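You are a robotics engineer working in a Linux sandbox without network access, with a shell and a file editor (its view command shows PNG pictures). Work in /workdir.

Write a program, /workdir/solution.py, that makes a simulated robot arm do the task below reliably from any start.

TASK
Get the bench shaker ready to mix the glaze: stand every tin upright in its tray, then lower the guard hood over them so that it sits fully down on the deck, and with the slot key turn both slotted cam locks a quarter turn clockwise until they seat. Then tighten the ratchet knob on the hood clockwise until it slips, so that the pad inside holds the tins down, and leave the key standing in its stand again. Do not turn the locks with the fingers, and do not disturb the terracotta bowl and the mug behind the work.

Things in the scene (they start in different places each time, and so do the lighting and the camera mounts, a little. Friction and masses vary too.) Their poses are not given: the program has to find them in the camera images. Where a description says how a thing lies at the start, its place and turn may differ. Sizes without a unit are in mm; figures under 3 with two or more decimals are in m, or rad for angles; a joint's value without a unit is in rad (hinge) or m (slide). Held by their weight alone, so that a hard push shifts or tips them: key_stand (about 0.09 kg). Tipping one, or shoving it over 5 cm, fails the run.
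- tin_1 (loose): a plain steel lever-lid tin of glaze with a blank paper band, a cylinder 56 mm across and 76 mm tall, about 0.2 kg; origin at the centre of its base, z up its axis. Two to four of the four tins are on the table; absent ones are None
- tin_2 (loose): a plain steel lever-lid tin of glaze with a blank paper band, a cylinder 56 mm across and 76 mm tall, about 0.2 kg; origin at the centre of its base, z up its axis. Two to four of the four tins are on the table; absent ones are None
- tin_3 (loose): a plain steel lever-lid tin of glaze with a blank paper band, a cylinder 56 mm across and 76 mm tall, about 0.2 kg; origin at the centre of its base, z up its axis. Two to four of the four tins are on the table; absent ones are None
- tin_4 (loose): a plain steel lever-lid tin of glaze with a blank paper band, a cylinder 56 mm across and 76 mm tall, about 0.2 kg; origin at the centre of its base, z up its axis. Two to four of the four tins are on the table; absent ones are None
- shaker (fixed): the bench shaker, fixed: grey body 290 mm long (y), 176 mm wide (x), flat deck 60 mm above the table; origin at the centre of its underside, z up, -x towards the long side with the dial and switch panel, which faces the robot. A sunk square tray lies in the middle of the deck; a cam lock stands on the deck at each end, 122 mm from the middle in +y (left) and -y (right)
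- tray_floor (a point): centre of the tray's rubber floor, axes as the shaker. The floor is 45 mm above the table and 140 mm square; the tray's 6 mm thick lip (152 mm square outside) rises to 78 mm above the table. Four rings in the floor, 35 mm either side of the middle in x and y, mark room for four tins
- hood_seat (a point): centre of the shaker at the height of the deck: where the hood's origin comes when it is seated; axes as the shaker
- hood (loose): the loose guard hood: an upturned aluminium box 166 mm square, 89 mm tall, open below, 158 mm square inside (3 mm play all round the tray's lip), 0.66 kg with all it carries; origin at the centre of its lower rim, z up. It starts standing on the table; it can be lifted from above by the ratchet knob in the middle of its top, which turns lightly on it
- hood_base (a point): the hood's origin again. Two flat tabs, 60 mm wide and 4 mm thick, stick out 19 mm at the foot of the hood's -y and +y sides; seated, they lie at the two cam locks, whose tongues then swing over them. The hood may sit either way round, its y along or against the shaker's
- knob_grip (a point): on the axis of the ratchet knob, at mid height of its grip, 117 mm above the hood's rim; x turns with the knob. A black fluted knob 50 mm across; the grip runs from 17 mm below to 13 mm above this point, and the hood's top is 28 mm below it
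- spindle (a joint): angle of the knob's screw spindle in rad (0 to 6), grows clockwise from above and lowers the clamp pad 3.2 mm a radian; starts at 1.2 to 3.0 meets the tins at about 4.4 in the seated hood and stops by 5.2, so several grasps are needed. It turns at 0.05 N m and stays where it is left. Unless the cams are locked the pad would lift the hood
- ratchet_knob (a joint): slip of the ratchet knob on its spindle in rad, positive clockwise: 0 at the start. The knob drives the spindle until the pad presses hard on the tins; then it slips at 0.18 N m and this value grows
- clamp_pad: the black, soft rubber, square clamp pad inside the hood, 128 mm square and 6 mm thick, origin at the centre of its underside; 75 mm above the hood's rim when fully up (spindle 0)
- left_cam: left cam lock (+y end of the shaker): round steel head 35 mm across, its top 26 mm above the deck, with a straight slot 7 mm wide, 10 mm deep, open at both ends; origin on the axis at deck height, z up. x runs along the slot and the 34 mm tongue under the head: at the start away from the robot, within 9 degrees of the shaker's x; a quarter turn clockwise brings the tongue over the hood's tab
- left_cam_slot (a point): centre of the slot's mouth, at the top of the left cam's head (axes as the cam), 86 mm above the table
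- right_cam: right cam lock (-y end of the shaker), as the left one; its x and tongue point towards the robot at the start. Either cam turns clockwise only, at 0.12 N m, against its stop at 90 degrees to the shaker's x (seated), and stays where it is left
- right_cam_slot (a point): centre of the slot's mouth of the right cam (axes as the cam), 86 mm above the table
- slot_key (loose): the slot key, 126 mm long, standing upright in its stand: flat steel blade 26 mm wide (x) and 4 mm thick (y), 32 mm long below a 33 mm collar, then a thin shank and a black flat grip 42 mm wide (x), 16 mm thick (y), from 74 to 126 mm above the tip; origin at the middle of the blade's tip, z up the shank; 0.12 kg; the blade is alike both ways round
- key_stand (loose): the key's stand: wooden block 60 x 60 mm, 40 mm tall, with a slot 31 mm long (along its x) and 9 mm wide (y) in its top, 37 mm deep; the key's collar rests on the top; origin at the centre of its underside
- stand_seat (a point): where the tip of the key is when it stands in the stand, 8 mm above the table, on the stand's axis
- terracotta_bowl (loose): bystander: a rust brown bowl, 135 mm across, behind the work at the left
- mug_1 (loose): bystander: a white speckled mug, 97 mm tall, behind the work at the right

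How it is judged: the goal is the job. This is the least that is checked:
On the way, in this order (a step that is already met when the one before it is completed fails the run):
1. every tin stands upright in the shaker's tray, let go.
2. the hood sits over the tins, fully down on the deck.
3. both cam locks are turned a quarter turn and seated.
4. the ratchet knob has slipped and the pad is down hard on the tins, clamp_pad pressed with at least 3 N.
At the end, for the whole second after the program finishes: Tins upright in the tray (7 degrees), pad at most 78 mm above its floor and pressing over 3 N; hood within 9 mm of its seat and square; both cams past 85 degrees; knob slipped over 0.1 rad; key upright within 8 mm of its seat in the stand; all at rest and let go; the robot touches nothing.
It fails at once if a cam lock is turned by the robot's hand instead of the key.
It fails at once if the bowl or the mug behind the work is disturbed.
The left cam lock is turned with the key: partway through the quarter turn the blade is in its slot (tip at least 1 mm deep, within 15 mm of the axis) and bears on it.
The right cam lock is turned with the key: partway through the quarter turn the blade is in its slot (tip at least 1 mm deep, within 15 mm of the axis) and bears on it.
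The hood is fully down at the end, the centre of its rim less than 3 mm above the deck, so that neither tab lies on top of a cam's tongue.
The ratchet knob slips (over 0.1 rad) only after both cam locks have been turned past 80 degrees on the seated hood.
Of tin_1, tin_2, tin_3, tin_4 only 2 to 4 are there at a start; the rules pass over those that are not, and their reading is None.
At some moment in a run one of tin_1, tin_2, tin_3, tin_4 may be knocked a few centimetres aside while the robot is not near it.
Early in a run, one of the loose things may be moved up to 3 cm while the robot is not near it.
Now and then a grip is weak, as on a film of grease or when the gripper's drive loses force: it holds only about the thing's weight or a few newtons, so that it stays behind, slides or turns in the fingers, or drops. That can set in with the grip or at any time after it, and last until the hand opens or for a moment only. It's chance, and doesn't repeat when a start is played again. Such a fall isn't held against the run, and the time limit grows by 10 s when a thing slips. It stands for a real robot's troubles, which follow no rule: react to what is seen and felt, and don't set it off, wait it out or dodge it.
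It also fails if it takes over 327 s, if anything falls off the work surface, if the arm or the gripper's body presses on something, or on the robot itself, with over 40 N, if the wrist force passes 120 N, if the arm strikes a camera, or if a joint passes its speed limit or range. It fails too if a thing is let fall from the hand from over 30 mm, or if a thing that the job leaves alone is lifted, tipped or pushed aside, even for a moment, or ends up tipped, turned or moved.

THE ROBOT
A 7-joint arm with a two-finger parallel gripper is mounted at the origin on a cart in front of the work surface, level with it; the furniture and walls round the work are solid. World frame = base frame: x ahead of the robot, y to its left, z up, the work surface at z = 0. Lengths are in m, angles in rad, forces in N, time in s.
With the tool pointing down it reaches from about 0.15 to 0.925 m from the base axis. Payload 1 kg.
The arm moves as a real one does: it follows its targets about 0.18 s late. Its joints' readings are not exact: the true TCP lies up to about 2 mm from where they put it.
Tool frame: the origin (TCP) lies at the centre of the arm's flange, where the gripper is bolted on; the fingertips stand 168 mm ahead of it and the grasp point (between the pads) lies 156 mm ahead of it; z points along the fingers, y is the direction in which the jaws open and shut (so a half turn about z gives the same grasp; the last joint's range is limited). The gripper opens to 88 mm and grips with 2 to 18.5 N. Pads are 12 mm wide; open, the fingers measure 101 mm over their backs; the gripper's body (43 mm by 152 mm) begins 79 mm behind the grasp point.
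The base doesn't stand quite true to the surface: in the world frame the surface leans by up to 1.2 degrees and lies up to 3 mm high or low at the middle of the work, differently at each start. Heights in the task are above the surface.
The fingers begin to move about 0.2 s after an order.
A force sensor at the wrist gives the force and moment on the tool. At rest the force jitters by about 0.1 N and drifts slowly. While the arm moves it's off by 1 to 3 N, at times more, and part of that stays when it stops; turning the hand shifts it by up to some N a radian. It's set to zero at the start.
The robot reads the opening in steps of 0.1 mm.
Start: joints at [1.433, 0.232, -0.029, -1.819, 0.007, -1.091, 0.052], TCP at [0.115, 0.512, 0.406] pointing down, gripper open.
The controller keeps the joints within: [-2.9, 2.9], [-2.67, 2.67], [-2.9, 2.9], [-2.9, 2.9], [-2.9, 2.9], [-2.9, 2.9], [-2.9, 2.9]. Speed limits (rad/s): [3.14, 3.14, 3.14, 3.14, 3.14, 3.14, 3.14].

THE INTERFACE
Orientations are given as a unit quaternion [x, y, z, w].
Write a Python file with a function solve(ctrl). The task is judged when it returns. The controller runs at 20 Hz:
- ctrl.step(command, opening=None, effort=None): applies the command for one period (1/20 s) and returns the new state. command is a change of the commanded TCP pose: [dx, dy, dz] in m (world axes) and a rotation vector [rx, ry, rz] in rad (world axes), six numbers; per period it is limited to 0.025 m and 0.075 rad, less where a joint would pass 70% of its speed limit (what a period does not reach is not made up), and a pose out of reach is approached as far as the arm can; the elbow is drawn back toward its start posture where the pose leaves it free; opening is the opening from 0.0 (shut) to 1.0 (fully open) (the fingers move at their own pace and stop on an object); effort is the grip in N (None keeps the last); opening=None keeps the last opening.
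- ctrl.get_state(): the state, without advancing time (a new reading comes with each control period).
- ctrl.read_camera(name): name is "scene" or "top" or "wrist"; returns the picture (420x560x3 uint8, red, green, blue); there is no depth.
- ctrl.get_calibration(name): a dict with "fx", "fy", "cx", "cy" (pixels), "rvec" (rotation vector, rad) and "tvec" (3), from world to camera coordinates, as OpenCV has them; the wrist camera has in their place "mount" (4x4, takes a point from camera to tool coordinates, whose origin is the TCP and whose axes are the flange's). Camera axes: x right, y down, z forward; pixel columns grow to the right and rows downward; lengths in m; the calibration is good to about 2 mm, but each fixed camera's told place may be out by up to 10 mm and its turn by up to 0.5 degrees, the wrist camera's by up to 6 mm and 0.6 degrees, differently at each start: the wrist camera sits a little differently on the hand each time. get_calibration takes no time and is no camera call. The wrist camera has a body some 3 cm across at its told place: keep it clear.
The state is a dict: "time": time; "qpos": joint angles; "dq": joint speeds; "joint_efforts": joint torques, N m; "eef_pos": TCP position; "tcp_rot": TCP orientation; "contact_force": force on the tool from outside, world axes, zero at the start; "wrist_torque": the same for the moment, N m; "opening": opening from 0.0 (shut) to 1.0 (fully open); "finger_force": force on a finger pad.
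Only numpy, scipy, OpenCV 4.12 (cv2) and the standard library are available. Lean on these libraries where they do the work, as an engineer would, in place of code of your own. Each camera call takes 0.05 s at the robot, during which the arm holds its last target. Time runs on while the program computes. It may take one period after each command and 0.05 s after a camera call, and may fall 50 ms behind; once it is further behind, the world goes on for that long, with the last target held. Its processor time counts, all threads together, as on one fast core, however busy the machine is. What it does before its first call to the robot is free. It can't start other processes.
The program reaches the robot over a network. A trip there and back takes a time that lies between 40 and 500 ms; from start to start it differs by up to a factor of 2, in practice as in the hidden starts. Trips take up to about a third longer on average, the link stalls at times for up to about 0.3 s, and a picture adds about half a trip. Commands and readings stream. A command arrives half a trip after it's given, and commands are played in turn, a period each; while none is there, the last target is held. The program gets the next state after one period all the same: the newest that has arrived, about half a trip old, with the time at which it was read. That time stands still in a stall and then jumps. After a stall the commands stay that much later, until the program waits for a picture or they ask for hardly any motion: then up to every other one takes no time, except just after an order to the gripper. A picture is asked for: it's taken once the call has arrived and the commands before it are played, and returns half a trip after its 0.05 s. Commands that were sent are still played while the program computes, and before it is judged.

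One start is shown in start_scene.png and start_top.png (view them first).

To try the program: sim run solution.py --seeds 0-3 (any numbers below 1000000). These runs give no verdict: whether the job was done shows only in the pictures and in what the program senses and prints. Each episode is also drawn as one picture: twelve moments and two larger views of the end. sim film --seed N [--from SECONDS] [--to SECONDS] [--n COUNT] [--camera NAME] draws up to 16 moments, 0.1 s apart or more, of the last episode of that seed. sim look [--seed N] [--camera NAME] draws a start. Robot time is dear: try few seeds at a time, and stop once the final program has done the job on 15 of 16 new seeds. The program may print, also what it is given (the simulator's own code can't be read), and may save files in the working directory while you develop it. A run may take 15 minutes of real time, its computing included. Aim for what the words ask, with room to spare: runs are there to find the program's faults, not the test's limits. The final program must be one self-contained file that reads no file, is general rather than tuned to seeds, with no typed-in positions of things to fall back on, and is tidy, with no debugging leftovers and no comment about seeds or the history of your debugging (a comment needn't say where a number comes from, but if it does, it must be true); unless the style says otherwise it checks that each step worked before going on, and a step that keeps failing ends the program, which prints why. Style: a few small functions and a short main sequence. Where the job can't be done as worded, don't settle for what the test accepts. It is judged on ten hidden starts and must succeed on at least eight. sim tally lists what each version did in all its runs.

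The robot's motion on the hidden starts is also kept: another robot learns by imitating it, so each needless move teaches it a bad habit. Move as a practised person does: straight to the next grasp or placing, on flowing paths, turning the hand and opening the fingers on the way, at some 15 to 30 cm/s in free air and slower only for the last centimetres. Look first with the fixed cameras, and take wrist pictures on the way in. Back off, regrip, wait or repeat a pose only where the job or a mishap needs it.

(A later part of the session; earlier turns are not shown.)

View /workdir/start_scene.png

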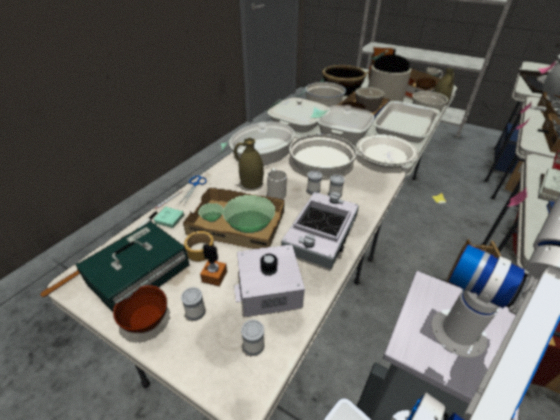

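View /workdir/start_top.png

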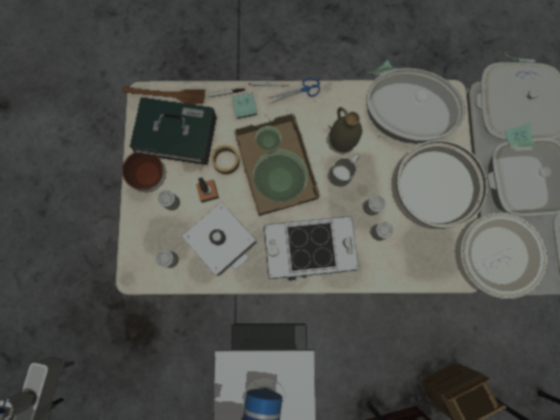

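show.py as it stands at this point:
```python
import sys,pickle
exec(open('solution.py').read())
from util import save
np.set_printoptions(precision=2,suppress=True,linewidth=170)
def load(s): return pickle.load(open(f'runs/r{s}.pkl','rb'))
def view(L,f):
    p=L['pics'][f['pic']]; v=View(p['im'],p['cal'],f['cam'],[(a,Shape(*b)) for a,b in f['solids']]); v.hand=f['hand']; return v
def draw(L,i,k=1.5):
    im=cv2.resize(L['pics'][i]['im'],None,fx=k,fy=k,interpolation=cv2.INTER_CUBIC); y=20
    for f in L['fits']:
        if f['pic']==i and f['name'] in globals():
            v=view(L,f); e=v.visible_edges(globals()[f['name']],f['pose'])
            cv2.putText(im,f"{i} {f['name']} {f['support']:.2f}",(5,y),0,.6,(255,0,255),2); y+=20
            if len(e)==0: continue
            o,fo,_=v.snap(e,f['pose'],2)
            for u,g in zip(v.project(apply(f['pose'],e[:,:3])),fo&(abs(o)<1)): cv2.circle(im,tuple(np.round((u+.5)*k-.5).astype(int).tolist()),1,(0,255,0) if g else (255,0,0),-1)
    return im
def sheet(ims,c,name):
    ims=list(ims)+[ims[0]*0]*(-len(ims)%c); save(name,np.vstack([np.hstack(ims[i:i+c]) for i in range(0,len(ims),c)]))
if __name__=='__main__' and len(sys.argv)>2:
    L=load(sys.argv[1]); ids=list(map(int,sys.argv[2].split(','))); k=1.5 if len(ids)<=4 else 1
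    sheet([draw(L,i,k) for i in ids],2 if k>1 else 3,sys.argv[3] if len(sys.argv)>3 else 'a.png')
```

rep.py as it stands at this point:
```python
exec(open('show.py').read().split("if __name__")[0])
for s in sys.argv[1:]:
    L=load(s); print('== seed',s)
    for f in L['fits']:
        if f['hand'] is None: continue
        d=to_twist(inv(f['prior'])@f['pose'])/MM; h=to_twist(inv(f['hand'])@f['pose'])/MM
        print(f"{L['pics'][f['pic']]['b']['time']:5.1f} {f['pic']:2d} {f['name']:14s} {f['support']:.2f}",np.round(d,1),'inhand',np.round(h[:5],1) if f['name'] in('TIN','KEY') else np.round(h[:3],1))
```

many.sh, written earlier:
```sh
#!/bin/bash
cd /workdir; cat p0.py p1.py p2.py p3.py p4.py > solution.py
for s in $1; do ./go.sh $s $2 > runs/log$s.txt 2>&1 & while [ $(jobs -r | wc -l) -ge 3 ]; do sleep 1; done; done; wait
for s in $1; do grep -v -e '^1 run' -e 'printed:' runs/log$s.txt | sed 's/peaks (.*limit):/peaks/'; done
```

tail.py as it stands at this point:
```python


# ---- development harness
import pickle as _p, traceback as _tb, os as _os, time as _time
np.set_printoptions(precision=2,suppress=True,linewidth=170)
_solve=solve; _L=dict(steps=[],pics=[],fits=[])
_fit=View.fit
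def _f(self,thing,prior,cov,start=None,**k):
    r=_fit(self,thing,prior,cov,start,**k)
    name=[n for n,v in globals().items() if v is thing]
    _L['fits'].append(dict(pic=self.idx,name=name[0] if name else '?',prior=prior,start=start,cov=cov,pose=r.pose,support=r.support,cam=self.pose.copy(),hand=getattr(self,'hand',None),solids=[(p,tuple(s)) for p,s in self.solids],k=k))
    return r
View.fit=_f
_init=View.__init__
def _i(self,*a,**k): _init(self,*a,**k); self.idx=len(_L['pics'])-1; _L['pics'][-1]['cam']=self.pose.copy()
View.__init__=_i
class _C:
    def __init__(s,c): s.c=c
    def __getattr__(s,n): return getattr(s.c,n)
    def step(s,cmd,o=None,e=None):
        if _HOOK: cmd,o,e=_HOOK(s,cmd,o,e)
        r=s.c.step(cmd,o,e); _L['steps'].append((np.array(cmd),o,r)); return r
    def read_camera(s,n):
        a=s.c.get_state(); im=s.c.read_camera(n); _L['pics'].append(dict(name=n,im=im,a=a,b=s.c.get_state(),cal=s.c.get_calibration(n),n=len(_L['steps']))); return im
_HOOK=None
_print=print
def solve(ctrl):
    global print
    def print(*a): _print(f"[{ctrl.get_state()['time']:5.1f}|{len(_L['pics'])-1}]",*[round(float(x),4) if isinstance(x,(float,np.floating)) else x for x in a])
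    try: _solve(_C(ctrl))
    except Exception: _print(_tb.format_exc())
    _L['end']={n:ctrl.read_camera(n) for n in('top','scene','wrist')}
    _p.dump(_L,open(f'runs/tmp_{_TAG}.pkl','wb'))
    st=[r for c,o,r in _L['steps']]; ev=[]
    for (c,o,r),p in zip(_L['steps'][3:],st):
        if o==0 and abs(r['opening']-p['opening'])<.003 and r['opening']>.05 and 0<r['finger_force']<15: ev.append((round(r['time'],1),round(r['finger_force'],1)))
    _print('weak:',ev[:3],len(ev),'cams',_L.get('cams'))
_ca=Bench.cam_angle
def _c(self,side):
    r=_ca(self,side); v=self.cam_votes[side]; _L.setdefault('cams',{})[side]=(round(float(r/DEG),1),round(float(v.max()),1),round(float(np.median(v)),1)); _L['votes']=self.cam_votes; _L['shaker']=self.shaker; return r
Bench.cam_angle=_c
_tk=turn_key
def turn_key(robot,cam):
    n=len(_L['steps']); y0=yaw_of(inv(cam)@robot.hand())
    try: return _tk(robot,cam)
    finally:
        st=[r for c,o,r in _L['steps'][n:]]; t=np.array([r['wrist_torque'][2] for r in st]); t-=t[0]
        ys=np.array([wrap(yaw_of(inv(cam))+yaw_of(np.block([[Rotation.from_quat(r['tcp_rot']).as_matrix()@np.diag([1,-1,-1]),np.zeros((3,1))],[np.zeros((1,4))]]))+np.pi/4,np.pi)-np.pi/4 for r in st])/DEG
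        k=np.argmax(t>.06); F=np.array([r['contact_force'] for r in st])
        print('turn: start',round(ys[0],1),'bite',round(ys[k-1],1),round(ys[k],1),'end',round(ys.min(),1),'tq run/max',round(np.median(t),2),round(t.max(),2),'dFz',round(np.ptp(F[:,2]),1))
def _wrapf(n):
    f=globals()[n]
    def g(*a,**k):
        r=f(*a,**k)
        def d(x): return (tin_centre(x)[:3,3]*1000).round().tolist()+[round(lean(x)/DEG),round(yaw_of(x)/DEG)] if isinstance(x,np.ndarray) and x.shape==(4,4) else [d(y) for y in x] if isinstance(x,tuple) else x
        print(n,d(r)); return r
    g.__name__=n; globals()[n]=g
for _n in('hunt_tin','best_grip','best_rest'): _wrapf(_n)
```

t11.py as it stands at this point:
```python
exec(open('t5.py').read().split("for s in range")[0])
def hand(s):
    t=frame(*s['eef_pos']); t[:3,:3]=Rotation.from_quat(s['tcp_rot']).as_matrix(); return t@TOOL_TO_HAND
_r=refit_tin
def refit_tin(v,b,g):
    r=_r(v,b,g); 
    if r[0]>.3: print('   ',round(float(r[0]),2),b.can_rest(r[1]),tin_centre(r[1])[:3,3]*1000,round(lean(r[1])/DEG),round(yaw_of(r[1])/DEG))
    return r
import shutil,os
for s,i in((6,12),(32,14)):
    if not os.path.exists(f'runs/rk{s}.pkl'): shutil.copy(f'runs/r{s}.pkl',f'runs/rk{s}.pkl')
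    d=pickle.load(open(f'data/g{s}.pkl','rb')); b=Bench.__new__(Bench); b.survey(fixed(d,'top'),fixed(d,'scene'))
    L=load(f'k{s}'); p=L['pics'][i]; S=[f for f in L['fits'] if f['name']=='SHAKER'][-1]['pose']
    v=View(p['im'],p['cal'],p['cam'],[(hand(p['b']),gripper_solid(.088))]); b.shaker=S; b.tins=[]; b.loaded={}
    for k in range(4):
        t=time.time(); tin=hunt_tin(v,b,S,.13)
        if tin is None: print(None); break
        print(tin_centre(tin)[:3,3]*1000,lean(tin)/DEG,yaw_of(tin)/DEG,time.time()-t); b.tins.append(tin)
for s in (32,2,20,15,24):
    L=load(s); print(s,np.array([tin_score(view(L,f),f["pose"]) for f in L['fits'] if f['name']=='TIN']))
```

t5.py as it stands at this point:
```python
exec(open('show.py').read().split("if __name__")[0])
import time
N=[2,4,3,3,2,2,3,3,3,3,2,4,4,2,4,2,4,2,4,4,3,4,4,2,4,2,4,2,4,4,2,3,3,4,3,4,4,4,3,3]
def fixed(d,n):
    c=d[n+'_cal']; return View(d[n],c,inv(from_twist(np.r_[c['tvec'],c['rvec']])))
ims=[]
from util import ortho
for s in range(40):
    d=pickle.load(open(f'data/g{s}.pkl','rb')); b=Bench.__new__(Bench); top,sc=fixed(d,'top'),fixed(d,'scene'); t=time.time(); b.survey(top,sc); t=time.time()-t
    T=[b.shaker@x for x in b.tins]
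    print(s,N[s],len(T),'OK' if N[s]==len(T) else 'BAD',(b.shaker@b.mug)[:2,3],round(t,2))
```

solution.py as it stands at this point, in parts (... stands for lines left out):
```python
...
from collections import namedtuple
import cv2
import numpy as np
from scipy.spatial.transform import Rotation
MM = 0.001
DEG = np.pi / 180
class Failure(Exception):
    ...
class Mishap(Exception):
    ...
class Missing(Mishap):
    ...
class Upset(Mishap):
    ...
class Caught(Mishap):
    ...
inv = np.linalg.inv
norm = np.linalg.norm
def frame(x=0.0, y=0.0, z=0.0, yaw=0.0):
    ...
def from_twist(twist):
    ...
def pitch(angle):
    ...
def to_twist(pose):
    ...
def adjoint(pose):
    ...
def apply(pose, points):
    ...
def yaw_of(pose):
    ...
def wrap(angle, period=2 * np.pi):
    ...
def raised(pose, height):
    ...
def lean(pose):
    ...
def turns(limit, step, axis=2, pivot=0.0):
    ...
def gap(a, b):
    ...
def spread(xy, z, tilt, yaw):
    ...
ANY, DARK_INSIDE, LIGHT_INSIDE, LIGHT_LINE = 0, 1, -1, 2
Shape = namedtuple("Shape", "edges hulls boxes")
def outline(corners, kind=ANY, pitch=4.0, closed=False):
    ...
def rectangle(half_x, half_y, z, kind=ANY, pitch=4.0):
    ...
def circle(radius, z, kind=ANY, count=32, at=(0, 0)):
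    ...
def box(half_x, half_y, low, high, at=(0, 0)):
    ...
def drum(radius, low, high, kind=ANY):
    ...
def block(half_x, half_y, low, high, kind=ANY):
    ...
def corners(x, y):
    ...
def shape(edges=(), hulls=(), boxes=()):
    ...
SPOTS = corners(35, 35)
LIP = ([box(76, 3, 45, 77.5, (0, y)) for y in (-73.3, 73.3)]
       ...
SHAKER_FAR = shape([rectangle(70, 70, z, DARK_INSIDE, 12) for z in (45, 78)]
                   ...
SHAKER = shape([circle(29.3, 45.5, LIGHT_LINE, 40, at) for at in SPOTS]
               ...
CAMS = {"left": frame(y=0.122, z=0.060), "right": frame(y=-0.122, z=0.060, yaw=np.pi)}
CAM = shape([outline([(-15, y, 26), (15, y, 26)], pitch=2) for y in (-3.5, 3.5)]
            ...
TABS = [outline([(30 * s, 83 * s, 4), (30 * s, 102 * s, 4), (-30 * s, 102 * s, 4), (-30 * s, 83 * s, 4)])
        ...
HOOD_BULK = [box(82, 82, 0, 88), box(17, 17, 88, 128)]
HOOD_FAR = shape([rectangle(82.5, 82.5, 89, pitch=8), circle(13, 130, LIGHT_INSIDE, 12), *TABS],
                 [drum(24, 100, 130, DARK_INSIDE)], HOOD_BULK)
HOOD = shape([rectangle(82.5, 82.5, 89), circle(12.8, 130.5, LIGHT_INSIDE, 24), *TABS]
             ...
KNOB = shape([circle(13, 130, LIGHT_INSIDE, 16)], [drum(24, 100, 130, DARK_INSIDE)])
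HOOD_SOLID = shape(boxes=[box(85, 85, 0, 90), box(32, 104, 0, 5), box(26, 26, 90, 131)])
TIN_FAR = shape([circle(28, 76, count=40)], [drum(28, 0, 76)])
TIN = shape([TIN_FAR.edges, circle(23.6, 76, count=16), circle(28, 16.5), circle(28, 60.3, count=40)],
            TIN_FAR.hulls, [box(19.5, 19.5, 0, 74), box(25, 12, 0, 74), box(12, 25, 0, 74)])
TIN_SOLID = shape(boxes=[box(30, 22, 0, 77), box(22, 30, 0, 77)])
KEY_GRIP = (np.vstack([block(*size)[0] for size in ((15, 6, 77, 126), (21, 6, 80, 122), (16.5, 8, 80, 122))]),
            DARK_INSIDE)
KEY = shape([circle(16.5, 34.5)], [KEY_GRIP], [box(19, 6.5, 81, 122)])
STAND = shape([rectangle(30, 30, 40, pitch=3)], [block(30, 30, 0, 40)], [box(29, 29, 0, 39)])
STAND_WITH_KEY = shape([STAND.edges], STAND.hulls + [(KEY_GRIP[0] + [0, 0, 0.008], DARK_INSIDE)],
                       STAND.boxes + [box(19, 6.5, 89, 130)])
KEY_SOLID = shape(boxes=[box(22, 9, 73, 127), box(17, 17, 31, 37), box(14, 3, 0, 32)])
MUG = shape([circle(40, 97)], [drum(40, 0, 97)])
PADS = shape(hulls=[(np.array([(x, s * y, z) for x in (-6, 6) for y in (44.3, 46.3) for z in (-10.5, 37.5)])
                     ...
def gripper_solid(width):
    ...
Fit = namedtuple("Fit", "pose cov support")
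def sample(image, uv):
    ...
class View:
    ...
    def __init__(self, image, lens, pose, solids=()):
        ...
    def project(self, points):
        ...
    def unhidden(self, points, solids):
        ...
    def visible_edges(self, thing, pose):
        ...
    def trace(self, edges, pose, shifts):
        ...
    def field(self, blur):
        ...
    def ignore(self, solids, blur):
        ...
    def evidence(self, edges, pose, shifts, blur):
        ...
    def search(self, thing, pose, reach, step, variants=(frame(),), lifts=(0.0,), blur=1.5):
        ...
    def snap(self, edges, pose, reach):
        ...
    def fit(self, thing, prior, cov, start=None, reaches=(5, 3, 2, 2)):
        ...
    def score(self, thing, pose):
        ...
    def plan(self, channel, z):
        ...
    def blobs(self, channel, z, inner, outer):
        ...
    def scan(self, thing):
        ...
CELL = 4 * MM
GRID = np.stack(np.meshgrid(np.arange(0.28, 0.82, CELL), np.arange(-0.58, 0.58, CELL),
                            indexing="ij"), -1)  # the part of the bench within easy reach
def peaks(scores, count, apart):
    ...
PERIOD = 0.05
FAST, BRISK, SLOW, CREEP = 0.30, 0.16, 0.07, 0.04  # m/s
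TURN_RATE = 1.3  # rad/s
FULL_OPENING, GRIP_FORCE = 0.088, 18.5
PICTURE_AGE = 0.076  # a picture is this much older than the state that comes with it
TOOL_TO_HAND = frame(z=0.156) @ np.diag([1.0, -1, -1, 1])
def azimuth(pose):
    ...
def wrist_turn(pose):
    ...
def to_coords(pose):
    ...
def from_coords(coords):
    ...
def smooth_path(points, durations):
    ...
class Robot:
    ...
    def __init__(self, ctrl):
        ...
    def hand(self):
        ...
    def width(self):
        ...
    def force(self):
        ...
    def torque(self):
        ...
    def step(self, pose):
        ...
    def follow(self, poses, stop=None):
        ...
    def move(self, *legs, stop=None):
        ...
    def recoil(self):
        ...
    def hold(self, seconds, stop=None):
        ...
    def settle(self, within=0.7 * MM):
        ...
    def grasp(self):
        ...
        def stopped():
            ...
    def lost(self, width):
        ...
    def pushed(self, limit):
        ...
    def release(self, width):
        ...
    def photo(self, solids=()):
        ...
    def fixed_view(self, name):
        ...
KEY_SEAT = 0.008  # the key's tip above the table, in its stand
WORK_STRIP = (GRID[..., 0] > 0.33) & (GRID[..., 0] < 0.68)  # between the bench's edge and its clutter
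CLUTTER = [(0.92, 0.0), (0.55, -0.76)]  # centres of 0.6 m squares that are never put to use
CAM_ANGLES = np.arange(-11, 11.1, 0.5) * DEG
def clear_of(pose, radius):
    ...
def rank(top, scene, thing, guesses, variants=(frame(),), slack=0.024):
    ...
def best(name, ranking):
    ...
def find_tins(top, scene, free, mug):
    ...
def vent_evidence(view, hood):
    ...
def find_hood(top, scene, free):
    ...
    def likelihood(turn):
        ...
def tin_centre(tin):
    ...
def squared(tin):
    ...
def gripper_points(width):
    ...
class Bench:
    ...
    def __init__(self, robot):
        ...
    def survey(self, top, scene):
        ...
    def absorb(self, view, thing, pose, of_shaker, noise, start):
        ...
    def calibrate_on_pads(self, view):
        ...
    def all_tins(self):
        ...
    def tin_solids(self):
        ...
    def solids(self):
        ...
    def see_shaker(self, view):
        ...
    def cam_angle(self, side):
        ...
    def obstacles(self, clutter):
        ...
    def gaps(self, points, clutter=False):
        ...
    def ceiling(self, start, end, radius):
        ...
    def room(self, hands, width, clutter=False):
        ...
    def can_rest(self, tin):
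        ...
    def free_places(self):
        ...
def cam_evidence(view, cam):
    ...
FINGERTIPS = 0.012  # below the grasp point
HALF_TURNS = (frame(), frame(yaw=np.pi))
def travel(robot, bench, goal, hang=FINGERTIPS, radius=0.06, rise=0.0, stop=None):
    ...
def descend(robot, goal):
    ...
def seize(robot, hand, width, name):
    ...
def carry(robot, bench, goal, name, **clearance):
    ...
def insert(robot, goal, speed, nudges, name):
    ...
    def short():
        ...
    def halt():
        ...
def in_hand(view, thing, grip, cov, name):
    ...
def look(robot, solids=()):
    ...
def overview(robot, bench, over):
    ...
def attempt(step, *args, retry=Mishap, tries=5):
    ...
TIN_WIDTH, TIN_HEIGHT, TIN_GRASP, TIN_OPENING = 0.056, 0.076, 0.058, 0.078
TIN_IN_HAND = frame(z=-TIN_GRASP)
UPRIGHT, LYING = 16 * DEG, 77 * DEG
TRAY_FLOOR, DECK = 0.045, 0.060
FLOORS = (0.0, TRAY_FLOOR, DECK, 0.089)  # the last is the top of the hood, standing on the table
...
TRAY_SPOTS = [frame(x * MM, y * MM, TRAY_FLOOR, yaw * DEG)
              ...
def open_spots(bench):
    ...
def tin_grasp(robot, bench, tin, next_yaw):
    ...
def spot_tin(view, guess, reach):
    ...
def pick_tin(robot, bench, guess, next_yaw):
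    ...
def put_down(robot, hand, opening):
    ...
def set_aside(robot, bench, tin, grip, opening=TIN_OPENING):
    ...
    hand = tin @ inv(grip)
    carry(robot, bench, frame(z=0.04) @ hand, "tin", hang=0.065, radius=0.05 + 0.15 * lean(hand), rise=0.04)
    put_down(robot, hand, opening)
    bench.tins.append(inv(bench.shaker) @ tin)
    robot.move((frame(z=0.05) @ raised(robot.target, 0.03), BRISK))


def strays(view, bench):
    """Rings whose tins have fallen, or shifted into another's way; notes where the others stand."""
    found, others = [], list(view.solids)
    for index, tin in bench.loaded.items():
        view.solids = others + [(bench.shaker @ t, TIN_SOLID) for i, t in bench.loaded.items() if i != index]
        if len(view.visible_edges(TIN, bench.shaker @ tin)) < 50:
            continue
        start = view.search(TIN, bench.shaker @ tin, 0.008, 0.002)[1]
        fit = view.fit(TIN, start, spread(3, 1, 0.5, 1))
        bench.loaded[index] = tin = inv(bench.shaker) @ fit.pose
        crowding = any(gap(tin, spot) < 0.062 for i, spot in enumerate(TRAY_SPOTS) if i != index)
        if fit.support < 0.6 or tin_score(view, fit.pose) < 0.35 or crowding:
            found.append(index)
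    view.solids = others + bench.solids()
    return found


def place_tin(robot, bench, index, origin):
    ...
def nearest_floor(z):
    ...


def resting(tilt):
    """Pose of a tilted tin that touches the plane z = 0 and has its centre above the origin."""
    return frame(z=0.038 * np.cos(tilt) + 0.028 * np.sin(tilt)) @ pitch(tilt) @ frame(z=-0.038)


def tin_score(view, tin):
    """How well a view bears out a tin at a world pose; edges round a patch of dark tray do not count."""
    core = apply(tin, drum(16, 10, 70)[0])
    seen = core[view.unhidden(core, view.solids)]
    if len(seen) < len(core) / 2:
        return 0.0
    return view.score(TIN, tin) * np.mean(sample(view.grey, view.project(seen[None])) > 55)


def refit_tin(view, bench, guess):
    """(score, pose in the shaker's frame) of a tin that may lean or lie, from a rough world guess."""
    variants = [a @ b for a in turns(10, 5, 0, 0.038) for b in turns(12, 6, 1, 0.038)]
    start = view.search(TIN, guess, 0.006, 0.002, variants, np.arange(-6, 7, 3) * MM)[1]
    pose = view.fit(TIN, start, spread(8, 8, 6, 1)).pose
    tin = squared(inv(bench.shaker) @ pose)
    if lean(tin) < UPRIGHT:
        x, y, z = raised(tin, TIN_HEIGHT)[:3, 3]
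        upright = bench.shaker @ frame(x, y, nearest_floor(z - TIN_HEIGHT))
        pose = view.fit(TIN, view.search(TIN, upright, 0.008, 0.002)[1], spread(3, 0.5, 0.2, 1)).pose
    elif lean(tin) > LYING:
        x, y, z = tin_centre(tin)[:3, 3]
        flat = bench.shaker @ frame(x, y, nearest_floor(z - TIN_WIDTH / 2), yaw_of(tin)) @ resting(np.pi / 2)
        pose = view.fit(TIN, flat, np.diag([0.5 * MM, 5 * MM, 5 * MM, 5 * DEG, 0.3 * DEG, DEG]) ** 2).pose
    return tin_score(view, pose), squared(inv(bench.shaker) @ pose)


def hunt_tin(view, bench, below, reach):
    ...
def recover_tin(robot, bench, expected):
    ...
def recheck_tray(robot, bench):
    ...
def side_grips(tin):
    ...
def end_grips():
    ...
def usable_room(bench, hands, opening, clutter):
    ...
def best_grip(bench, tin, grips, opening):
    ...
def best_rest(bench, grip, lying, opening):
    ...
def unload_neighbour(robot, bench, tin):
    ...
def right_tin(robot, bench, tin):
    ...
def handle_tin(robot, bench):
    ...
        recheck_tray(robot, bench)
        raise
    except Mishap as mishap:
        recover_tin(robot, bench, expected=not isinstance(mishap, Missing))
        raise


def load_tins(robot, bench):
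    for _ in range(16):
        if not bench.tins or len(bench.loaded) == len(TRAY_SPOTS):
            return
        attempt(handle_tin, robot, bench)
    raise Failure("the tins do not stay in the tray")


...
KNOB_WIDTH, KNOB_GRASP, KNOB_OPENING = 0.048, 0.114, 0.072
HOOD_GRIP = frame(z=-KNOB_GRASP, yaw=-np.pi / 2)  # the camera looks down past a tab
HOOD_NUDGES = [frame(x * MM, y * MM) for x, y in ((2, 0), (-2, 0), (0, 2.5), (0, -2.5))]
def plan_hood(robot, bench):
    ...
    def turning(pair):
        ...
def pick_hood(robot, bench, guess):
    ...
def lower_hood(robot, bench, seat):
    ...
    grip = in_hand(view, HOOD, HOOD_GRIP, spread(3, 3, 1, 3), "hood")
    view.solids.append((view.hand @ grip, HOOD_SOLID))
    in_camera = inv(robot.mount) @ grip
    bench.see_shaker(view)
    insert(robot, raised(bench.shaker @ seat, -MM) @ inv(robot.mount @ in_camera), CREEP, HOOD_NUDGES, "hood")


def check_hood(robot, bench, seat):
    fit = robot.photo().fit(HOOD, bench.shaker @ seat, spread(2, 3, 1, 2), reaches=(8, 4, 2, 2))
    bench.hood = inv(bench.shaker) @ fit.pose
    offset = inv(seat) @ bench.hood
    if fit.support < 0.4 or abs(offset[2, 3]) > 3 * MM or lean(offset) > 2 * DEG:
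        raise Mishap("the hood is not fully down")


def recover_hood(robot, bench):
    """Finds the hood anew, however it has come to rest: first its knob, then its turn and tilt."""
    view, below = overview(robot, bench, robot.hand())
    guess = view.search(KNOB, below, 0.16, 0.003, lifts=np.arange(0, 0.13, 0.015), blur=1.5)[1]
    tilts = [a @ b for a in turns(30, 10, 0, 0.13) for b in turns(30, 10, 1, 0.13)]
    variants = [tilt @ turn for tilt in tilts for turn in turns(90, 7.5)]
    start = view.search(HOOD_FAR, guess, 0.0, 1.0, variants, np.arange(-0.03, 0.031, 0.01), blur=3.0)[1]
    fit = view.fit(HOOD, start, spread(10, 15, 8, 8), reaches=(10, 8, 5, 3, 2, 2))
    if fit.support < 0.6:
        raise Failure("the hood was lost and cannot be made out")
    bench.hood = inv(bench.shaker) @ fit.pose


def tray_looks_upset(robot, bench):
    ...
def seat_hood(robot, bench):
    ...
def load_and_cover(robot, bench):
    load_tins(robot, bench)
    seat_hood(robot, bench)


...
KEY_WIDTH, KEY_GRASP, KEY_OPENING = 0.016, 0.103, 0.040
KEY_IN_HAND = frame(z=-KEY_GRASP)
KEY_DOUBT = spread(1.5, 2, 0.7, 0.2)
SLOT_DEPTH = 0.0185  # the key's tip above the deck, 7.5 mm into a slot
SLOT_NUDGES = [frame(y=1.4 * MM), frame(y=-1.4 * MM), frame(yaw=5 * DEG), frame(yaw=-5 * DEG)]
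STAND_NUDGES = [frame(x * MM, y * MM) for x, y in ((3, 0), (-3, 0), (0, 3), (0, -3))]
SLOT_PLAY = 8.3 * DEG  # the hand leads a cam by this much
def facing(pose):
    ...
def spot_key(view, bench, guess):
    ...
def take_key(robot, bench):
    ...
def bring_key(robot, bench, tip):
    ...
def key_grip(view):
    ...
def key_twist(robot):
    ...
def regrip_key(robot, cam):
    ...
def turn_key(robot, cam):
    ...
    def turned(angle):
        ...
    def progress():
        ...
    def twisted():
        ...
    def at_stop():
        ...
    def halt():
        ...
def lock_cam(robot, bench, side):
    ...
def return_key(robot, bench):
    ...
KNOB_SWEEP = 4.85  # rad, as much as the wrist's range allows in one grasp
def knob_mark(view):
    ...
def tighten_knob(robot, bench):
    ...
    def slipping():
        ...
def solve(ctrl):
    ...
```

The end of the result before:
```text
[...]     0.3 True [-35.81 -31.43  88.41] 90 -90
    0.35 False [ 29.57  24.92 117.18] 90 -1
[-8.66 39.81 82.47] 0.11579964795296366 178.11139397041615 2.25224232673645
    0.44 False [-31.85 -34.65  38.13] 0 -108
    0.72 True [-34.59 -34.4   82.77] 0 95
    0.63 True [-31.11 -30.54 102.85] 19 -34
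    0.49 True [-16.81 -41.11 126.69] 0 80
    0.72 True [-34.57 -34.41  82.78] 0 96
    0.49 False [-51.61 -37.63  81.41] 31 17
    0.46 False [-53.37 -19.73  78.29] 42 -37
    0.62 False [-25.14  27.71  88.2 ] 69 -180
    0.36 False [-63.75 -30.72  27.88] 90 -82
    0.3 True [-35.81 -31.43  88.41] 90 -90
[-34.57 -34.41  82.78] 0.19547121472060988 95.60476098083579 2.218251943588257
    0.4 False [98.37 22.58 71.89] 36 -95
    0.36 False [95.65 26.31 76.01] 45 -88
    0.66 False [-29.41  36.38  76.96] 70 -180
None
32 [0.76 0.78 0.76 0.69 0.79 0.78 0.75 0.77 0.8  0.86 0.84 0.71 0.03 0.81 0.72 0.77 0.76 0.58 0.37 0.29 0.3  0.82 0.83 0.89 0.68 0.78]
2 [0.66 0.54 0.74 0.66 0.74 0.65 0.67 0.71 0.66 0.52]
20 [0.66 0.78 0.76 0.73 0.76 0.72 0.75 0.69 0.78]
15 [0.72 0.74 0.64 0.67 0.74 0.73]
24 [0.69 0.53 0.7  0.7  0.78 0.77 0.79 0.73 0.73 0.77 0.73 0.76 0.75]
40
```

```bash
cd /workdir && python3 - <<'E'
p=open('p4.py').read()
a=p.index('def tin_score'); b=p.index('def refit_tin')
p=p[:a]+p[b:]
p=p.replace('''def strays(view, bench):''','''def shine(view, tin):
    """The share of a tin's core that is in view and brighter than the tray's floor, and that in view."""
    core = apply(tin, drum(16, 10, 70)[0])
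    seen = view.unhidden(core, view.solids)
    return np.mean(seen & (sample(view.grey, view.project(core[None]))[0] > 55)), np.mean(seen)


def strays(view, bench):''')
p=p.replace('''        if fit.support < 0.6 or tin_score(view, fit.pose) < 0.35 or crowding:''','''        bright, seen = shine(view, fit.pose)
        if fit.support < 0.6 or bright < seen / 2 or crowding:''')
p=p.replace('''    return tin_score(view, pose), squared(inv(bench.shaker) @ pose)''','''    bright, seen = shine(view, pose)
    return view.score(TIN, pose) * bright / max(seen, 0.7), squared(inv(bench.shaker) @ pose)''')
a=p.index('def check_hood'); b=p.index('def recover_hood')
p=p[:a]+'''def hood_is_down(bench):
    hood = bench.hood
    return (gap(hood, frame()) < 6 * MM and abs(hood[2, 3] - DECK) < 3 * MM and lean(hood) < 2 * DEG
            and abs(wrap(yaw_of(hood), np.pi)) < 5 * DEG)


def check_hood(robot, bench, seat):
    fit = robot.photo().fit(HOOD, bench.shaker @ seat, spread(2, 3, 1, 2), reaches=(8, 4, 2, 2))
    bench.hood = inv(bench.shaker) @ fit.pose
    if fit.support < 0.4 or not hood_is_down(bench):
        raise Mishap("the hood is not fully down")


'''+p[b:]
p=p.replace('''    load_tins(robot, bench)
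    seat_hood(robot, bench)''','''    load_tins(robot, bench)
    if not hood_is_down(bench):
        seat_hood(robot, bench)''')
open('p4.py','w').write(p)
p=open('tail.py').read()
p=p.replace('''    try: _solve(_C(ctrl))
    except Exception: _print(_tb.format_exc())
''','''    try: _solve(_C(ctrl))
    except BaseException:
        _p.dump(_L,open(f'runs/tmp_{_TAG}.pkl','wb')); _print(_tb.format_exc()[-900:])
''')
p=p.replace('''        r=s.c.step(cmd,o,e); _L''','''        if _L['steps'] and norm(_L['steps'][-1][2]['contact_force'])>30 and not _L.get('hit'):
            _L['hit']=1; _p.dump(_L,open(f'runs/tmp_{_TAG}.pkl','wb'))
        r=s.c.step(cmd,o,e); _L''')
open('tail.py','w').write(p)
E
sed -i 's/tin_score(view(L,f),f\["pose"\])/view(L,f).score(TIN,f["pose"])/' t11.py; cat p0.py p1.py p2.py p3.py p4.py > solution.py; python3 t11.py | grep -v '^    '; ./many.sh "6 100 101"
```

```text
[ 43.79 -37.84  87.59] 53.49549787104453 -63.920451970576735 2.162097215652466
[-35.72 -43.03  87.57] 53.98974104098861 -157.06041639058586 2.1598384380340576
[-1.85 26.57 73.05] 90.05020846392833 -169.63999748651077 2.132558584213257
None
[ 34.66 -33.68  82.71] 0.2805466225104665 -63.597733120526996 2.178478717803955
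[-8.66 39.81 82.47] 0.11579964795296366 178.11139397041615 2.0787367820739746
[-34.57 -34.41  82.78] 0.19547121472060988 95.60476098083579 2.232862949371338
None
32 [0.76 0.8  0.76 0.76 0.79 0.81 0.75 0.79 0.8  0.86 0.84 0.71 0.29 0.81 0.72 0.77 0.76 0.58 0.57 0.49 0.4  0.82 0.83 0.89 0.68 0.78]
2 [0.66 0.54 0.74 0.66 0.74 0.65 0.67 0.71 0.66 0.52]
20 [0.66 0.78 0.76 0.73 0.76 0.72 0.75 0.69 0.78]
15 [0.72 0.74 0.64 0.67 0.74 0.73]
24 [0.69 0.53 0.7  0.7  0.8  0.77 0.79 0.73 0.73 0.77 0.73 0.77 0.75]
seed 6: ran (80.7 s, 2.69 s of it while the program computed)
  peaks {'wrist_N': 7.74, 'joint_speed': 0.53}
    [ 36.8|14] hunt_tin [-33.0, -31.0, 83.0, 0, 55]
    [ 36.8|14] load_and_cover: a tin in the tray seems to have been knocked
    [ 56.8|19] turn: start -4.5 bite -12.1 -14.9 end -99.5 tq run/max 0.18 0.45 dFz 4.3
    [ 64.2|20] turn: start -0.5 bite -8.1 -10.9 end -99.5 tq run/max 0.19 0.45 dFz 4.6
    weak: [] 0 cams {'left': (-4.5, 101.1, 52.9), 'right': (-0.5, 101.3, 82.8)}
seed 6 drawn, picture: /workdir/pics/film_56_6.png
seed 100: ran (77.43 s, 0.62 s of it while the program computed)
  peaks {'wrist_N': 7.72, 'joint_speed': 0.54}
    [ 53.8|20] turn: start -1.5 bite -9.1 -11.9 end -99.3 tq run/max 0.14 0.41 dFz 3.9
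    [ 60.9|21] turn: start -2.0 bite -9.6 -12.4 end -99.3 tq run/max 0.14 0.42 dFz 4.2
    weak: [] 0 cams {'left': (-1.5, 190.2, 128.5), 'right': (-2.0, 149.1, 108.4)}
seed 100 drawn, picture: /workdir/pics/film_58_100.png
seed 101: ran (70.93 s, 0.57 s of it while the program computed)
  peaks {'wrist_N': 10.91, 'joint_speed': 0.63}
    [ 46.6|17] turn: start -5.5 bite -13.1 -15.8 end -99.4 tq run/max 0.21 0.46 dFz 3.7
    [ 53.7|18] turn: start -4.5 bite -12.1 -14.9 end -99.5 tq run/max 0.21 0.48 dFz 4.4
    weak: [] 0 cams {'left': (-5.5, 97.4, 41.7), 'right': (-4.5, 113.0, 85.4)}
seed 101 drawn, picture: /workdir/pics/film_57_101.png
```

```bash
cd /workdir && python3 show.py 6 12,13,14,11 a.png; python3 rep.py 6 | sed -n 18,42p
```

View /workdir/a.png

```text
 26.3 10 SHAKER         0.95 [ 0.3  0.4 -0.  -0.4 -0.4 -0.3] inhand [  51.1   -0.1 -204.2]
 28.1 11 TIN            0.90 [ 0.1  0.6 -0.3  2.  -7.8  2.2] inhand [ -0.5   0.4 -58.8  -0.1  -5.7]
 28.1 11 SHAKER         0.87 [ 0.   0.6  0.3  0.6 -0.3 -0.1] inhand [  49.2    0.2 -103.3]
 30.2 12 HOOD           0.97 [-0.1  0.  -0.4  1.7 -1.5 12.4] inhand [  -0.    -3.5 -186.1]
 34.6 14 TIN            0.79 [ 0.1  0.5 -0.9 15.7  1.3  2.6] inhand [  26.5  -50.7 -225.9  -16.6   -1.9]
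 34.6 14 TIN            0.61 [ 0.5  1.  -1.  -2.8 -8.9 -0.1] inhand [ -36.9  -26.3 -226.     1.5  -32.5]
 34.6 14 TIN            0.55 [-0.2  1.  -0.9 -4.5  2.9  0.4] inhand [ -22.7   40.2 -226.6   -1.9    7.1]
 34.6 14 TIN            0.91 [ -0.6  -0.7  -4.  -11.8   1.7   3.2] inhand [  38.2   23.8 -271.5  -69.8   92.2]
 34.6 14 TIN            0.77 [-0.  -0.4 -0.1 -1.8  0.7 -3.1] inhand [  45.1   22.  -270.9   -1.9    3. ]
 34.6 14 TIN            0.74 [-0.6  2.  -4.2 33.6  3.6  0.3] inhand [ -29.1   43.9 -235.8  -36.    52.3]
 34.6 14 TIN            0.53 [-0.1  1.7 -0.2 -0.4  0.3  0.9] inhand [ -22.1   39.9 -225.9   -1.3    1.5]
 34.6 14 TIN            0.73 [-1.   3.1  5.4 25.1  4.3  4.8] inhand [ -19.    38.7 -205.3 -102.8  140. ]
 34.6 14 TIN            0.65 [-0.5 -1.7  0.2  0.3 -2.6  1.6] inhand [ -17.4   38.4 -210.5   -3.4   -1.2]
 34.6 14 TIN            0.69 [  0.6   0.4  -6.7  23.1 -35.7   3.4] inhand [ -17.    37.6 -193.8 -140.4  113.4]
 34.6 14 TIN            0.49 [ 0.3  0.1 -0.2 -0.7 -0.1 -1.8] inhand [ -12.9   39.1 -181.9   -1.9    1.5]
 34.6 14 TIN            0.65 [ -2.1  -4.9  -4.9 -99.2  57.    1.5] inhand [  26.9   12.9 -223.7  -54.   282. ]
 34.6 14 TIN            0.68 [ -0.3   4.2   7.3  65.9 -15.8   7.5] inhand [ -40.5   48.5 -200.9  124.1  463.5]
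 34.6 14 TIN            0.58 [ -2.4  -0.2   6.9 -14.6 -29.3  -1.1] inhand [  10.2   42.6 -201.9  169.   710.1]
 34.6 14 TIN            0.72 [-4.1 -2.3 -0.6 -2.2 43.9  1.9] inhand [  41.9   -9.9 -186.3 -875.6 1124.5]
 34.6 14 TIN            0.79 [-12.3   0.4   1.3  -2.9  30.    1.3] inhand [   4.    44.7 -234.4  196.1 1593.3]
 34.6 14 TIN            0.76 [ 0.1  1.4 -0.4 -4.4  7.9  0.6] inhand [   4.    46.1 -242.8  189.4 1571.8]
 34.6 14 TIN            0.76 [ 0.7  1.9 -1.7 -4.1 10.5  0.9] inhand [  10.2   36.4 -200.3  192.4 1574.1]
 34.6 14 TIN            0.76 [-0.1 -0.6  0.   0.4  4.8  0.2] inhand [  10.1   35.9 -197.6  191.5 1568.4]
 34.6 14 TIN            0.75 [-6.6  2.3 -0.8 -1.1 32.3 -0.1] inhand [   4.5   38.3 -174.1  196.8 1595.7]
 34.6 14 TIN            0.72 [-0.   1.6 -0.5 -1.2  8.   0.6] inhand [   4.3   39.9 -182.6  193.4 1571.5]
```

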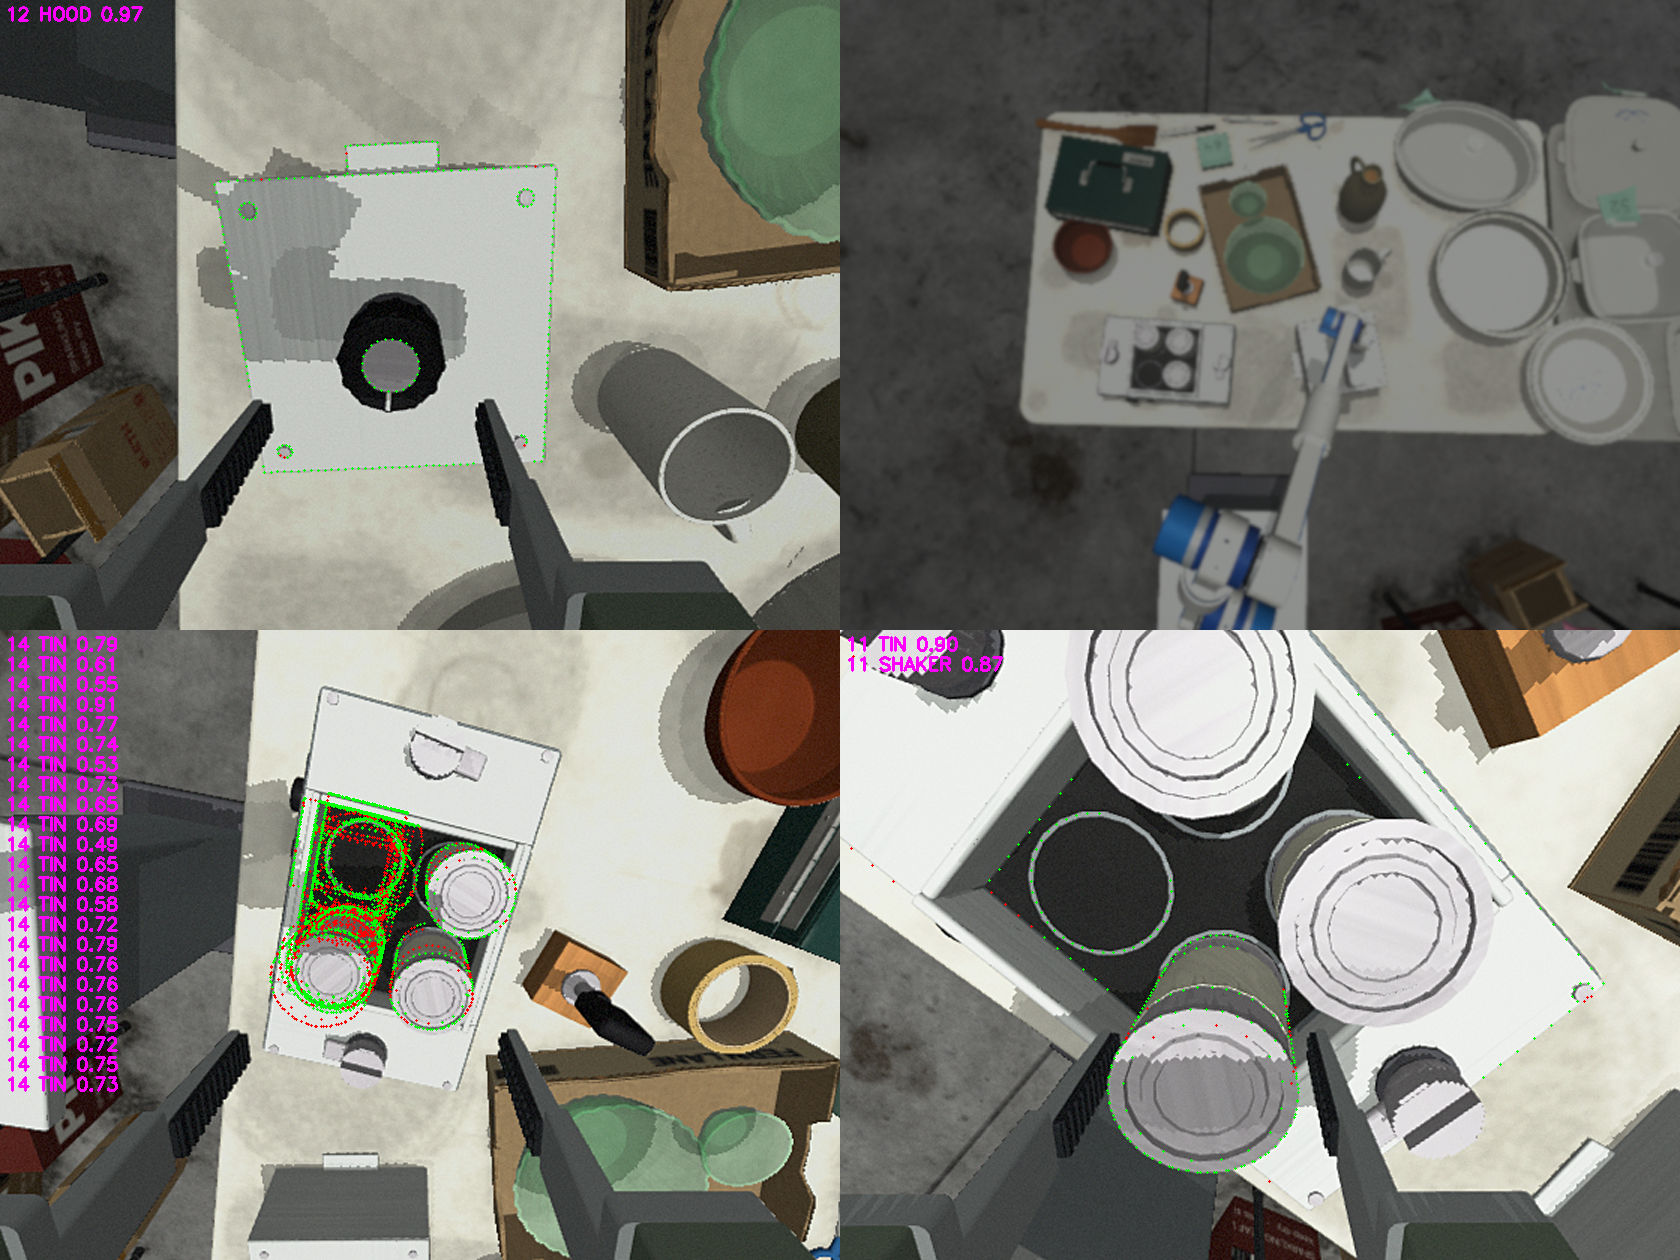

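```bash
cd /workdir && cat > t12.py <<'E'
exec(open('t5.py').read().split("for s in range")[0])
def hand(s):
    t=frame(*s['eef_pos']); t[:3,:3]=Rotation.from_quat(s['tcp_rot']).as_matrix(); return t@TOOL_TO_HAND
L=load(6); p=L['pics'][14]
S=[f for f in L['fits'] if f['name']=='SHAKER' and f['pic']<14][-1]['pose']
f=[f for f in L['fits'] if f['pic']==14][0]; v=view(L,f)
r=v.fit(SHAKER,S,spread(5,5,1,1),v.search(SHAKER,S,.008,.001)[1]); print(r.support,to_twist(inv(S)@r.pose)*1000)
print(hand(p['a'])[:3,3],hand(p['b'])[:3,3],f['hand'][:3,3],p['a']['time'],p['b']['time'],p['a']['dq'],p['b']['dq'])
for c,o,r in L['steps'][p['n']-14:p['n']]: print(round(r['time'],2),c*1000,hand(r)[:3,3]*1000,yaw_of(hand(r))/DEG)
d=pickle.load(open('data/g6.pkl','rb')); b=Bench.__new__(Bench); b.survey(fixed(d,'top'),fixed(d,'scene'))
for s in (6,100,101,2,20,15,24,32):
  L=load(s)
  def fx(p): c=p['cal']; return View(p['im'],c,inv(from_twist(np.r_[c['tvec'],c['rvec']])))
  b.survey(fx(L['pics'][0]),fx(L['pics'][1]))
  S=[f for f in L['fits'] if f['name']=='SHAKER'][-1]['pose']
  for p in L['pics'][1:]:
    if p['name']=='top':
      v=fx(p); sh=frame(*b.shaker_from_top[:3,3],yaw_of(S)); lid=shape([circle(28,76,LIGHT_INSIDE)])
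      print(s,[(round(float(a),2),((inv(sh@t)@q)[:2,3]*1000).round().tolist()) for t in TRAY_SPOTS for a,q in [v.search(lid,sh@t,.014,.002,blur=1.)]])
E
python3 t12.py
```

```text
0.8398268398268398 [-0.05  0.07 -0.66  3.62  0.15 -1.74]
[0.48 0.15 0.27] [0.48 0.15 0.27] [0.48 0.15 0.27] 34.4833 34.6 [ 0.06  0.01 -0.07  0.01  0.01 -0.   -0.  ] [ 0.05  0.01 -0.06  0.01  0.01 -0.   -0.01]
33.83 [-0.24  7.93  2.05 -0.04  0.02  0.  ] [482.47  96.51 259.46] 101.14552022467495
33.88 [-0.14  4.47  1.16 -0.02  0.01  0.  ] [482.08 110.16 263.08] 101.17316886170133
33.93 [-0.05  1.77  0.46 -0.01  0.01  0.  ] [481.63 122.56 266.55] 101.22761597460484
33.98 [-0.01  0.36  0.09 -0.    0.    0.  ] [481.23 132.98 269.78] 101.28359696455544
34.03 [0. 0. 0. 0. 0. 0.] [480.83 140.88 272.06] 101.32489019162834
34.08 [0. 0. 0. 0. 0. 0.] [480.56 146.21 273.48] 101.33343488048374
34.13 [0. 0. 0. 0. 0. 0.] [480.26 149.76 274.08] 101.35120385241554
34.18 [0. 0. 0. 0. 0. 0.] [479.98 152.41 274.28] 101.41727965118335
34.23 [0. 0. 0. 0. 0. 0.] [479.91 153.65 274.3 ] 101.42219417534966
34.28 [0. 0. 0. 0. 0. 0.] [479.93 154.03 274.27] 101.376023864655
34.33 [0. 0. 0. 0. 0. 0.] [480.02 154.11 274.23] 101.32185844096207
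34.38 [0. 0. 0. 0. 0. 0.] [480.1  154.05 274.21] 101.27562007022028
34.43 [0. 0. 0. 0. 0. 0.] [480.16 154.09 274.2 ] 101.24494996307406
34.48 [0. 0. 0. 0. 0. 0.] [480.19 154.16 274.19] 101.20852997165149
6 [(0.4, [2.0, -2.0]), (0.71, [-4.0, 2.0]), (0.83, [-2.0, 0.0]), (0.0, [0.0, 0.0])]
100 [(0.45, [2.0, -6.0]), (0.67, [-2.0, 2.0]), (0.82, [0.0, -2.0]), (0.61, [4.0, -4.0])]
101 [(0.77, [-6.0, -4.0]), (0.63, [-0.0, 10.0]), (0.78, [4.0, 6.0]), (0.0, [-0.0, 0.0])]
32 [(0.0, [0.0, 0.0]), (0.64, [-0.0, 10.0]), (0.77, [2.0, 6.0]), (0.65, [8.0, 12.0])]
32 [(0.72, [-4.0, -4.0]), (0.63, [-0.0, 8.0]), (0.77, [2.0, 6.0]), (0.0, [-0.0, 0.0])]
```

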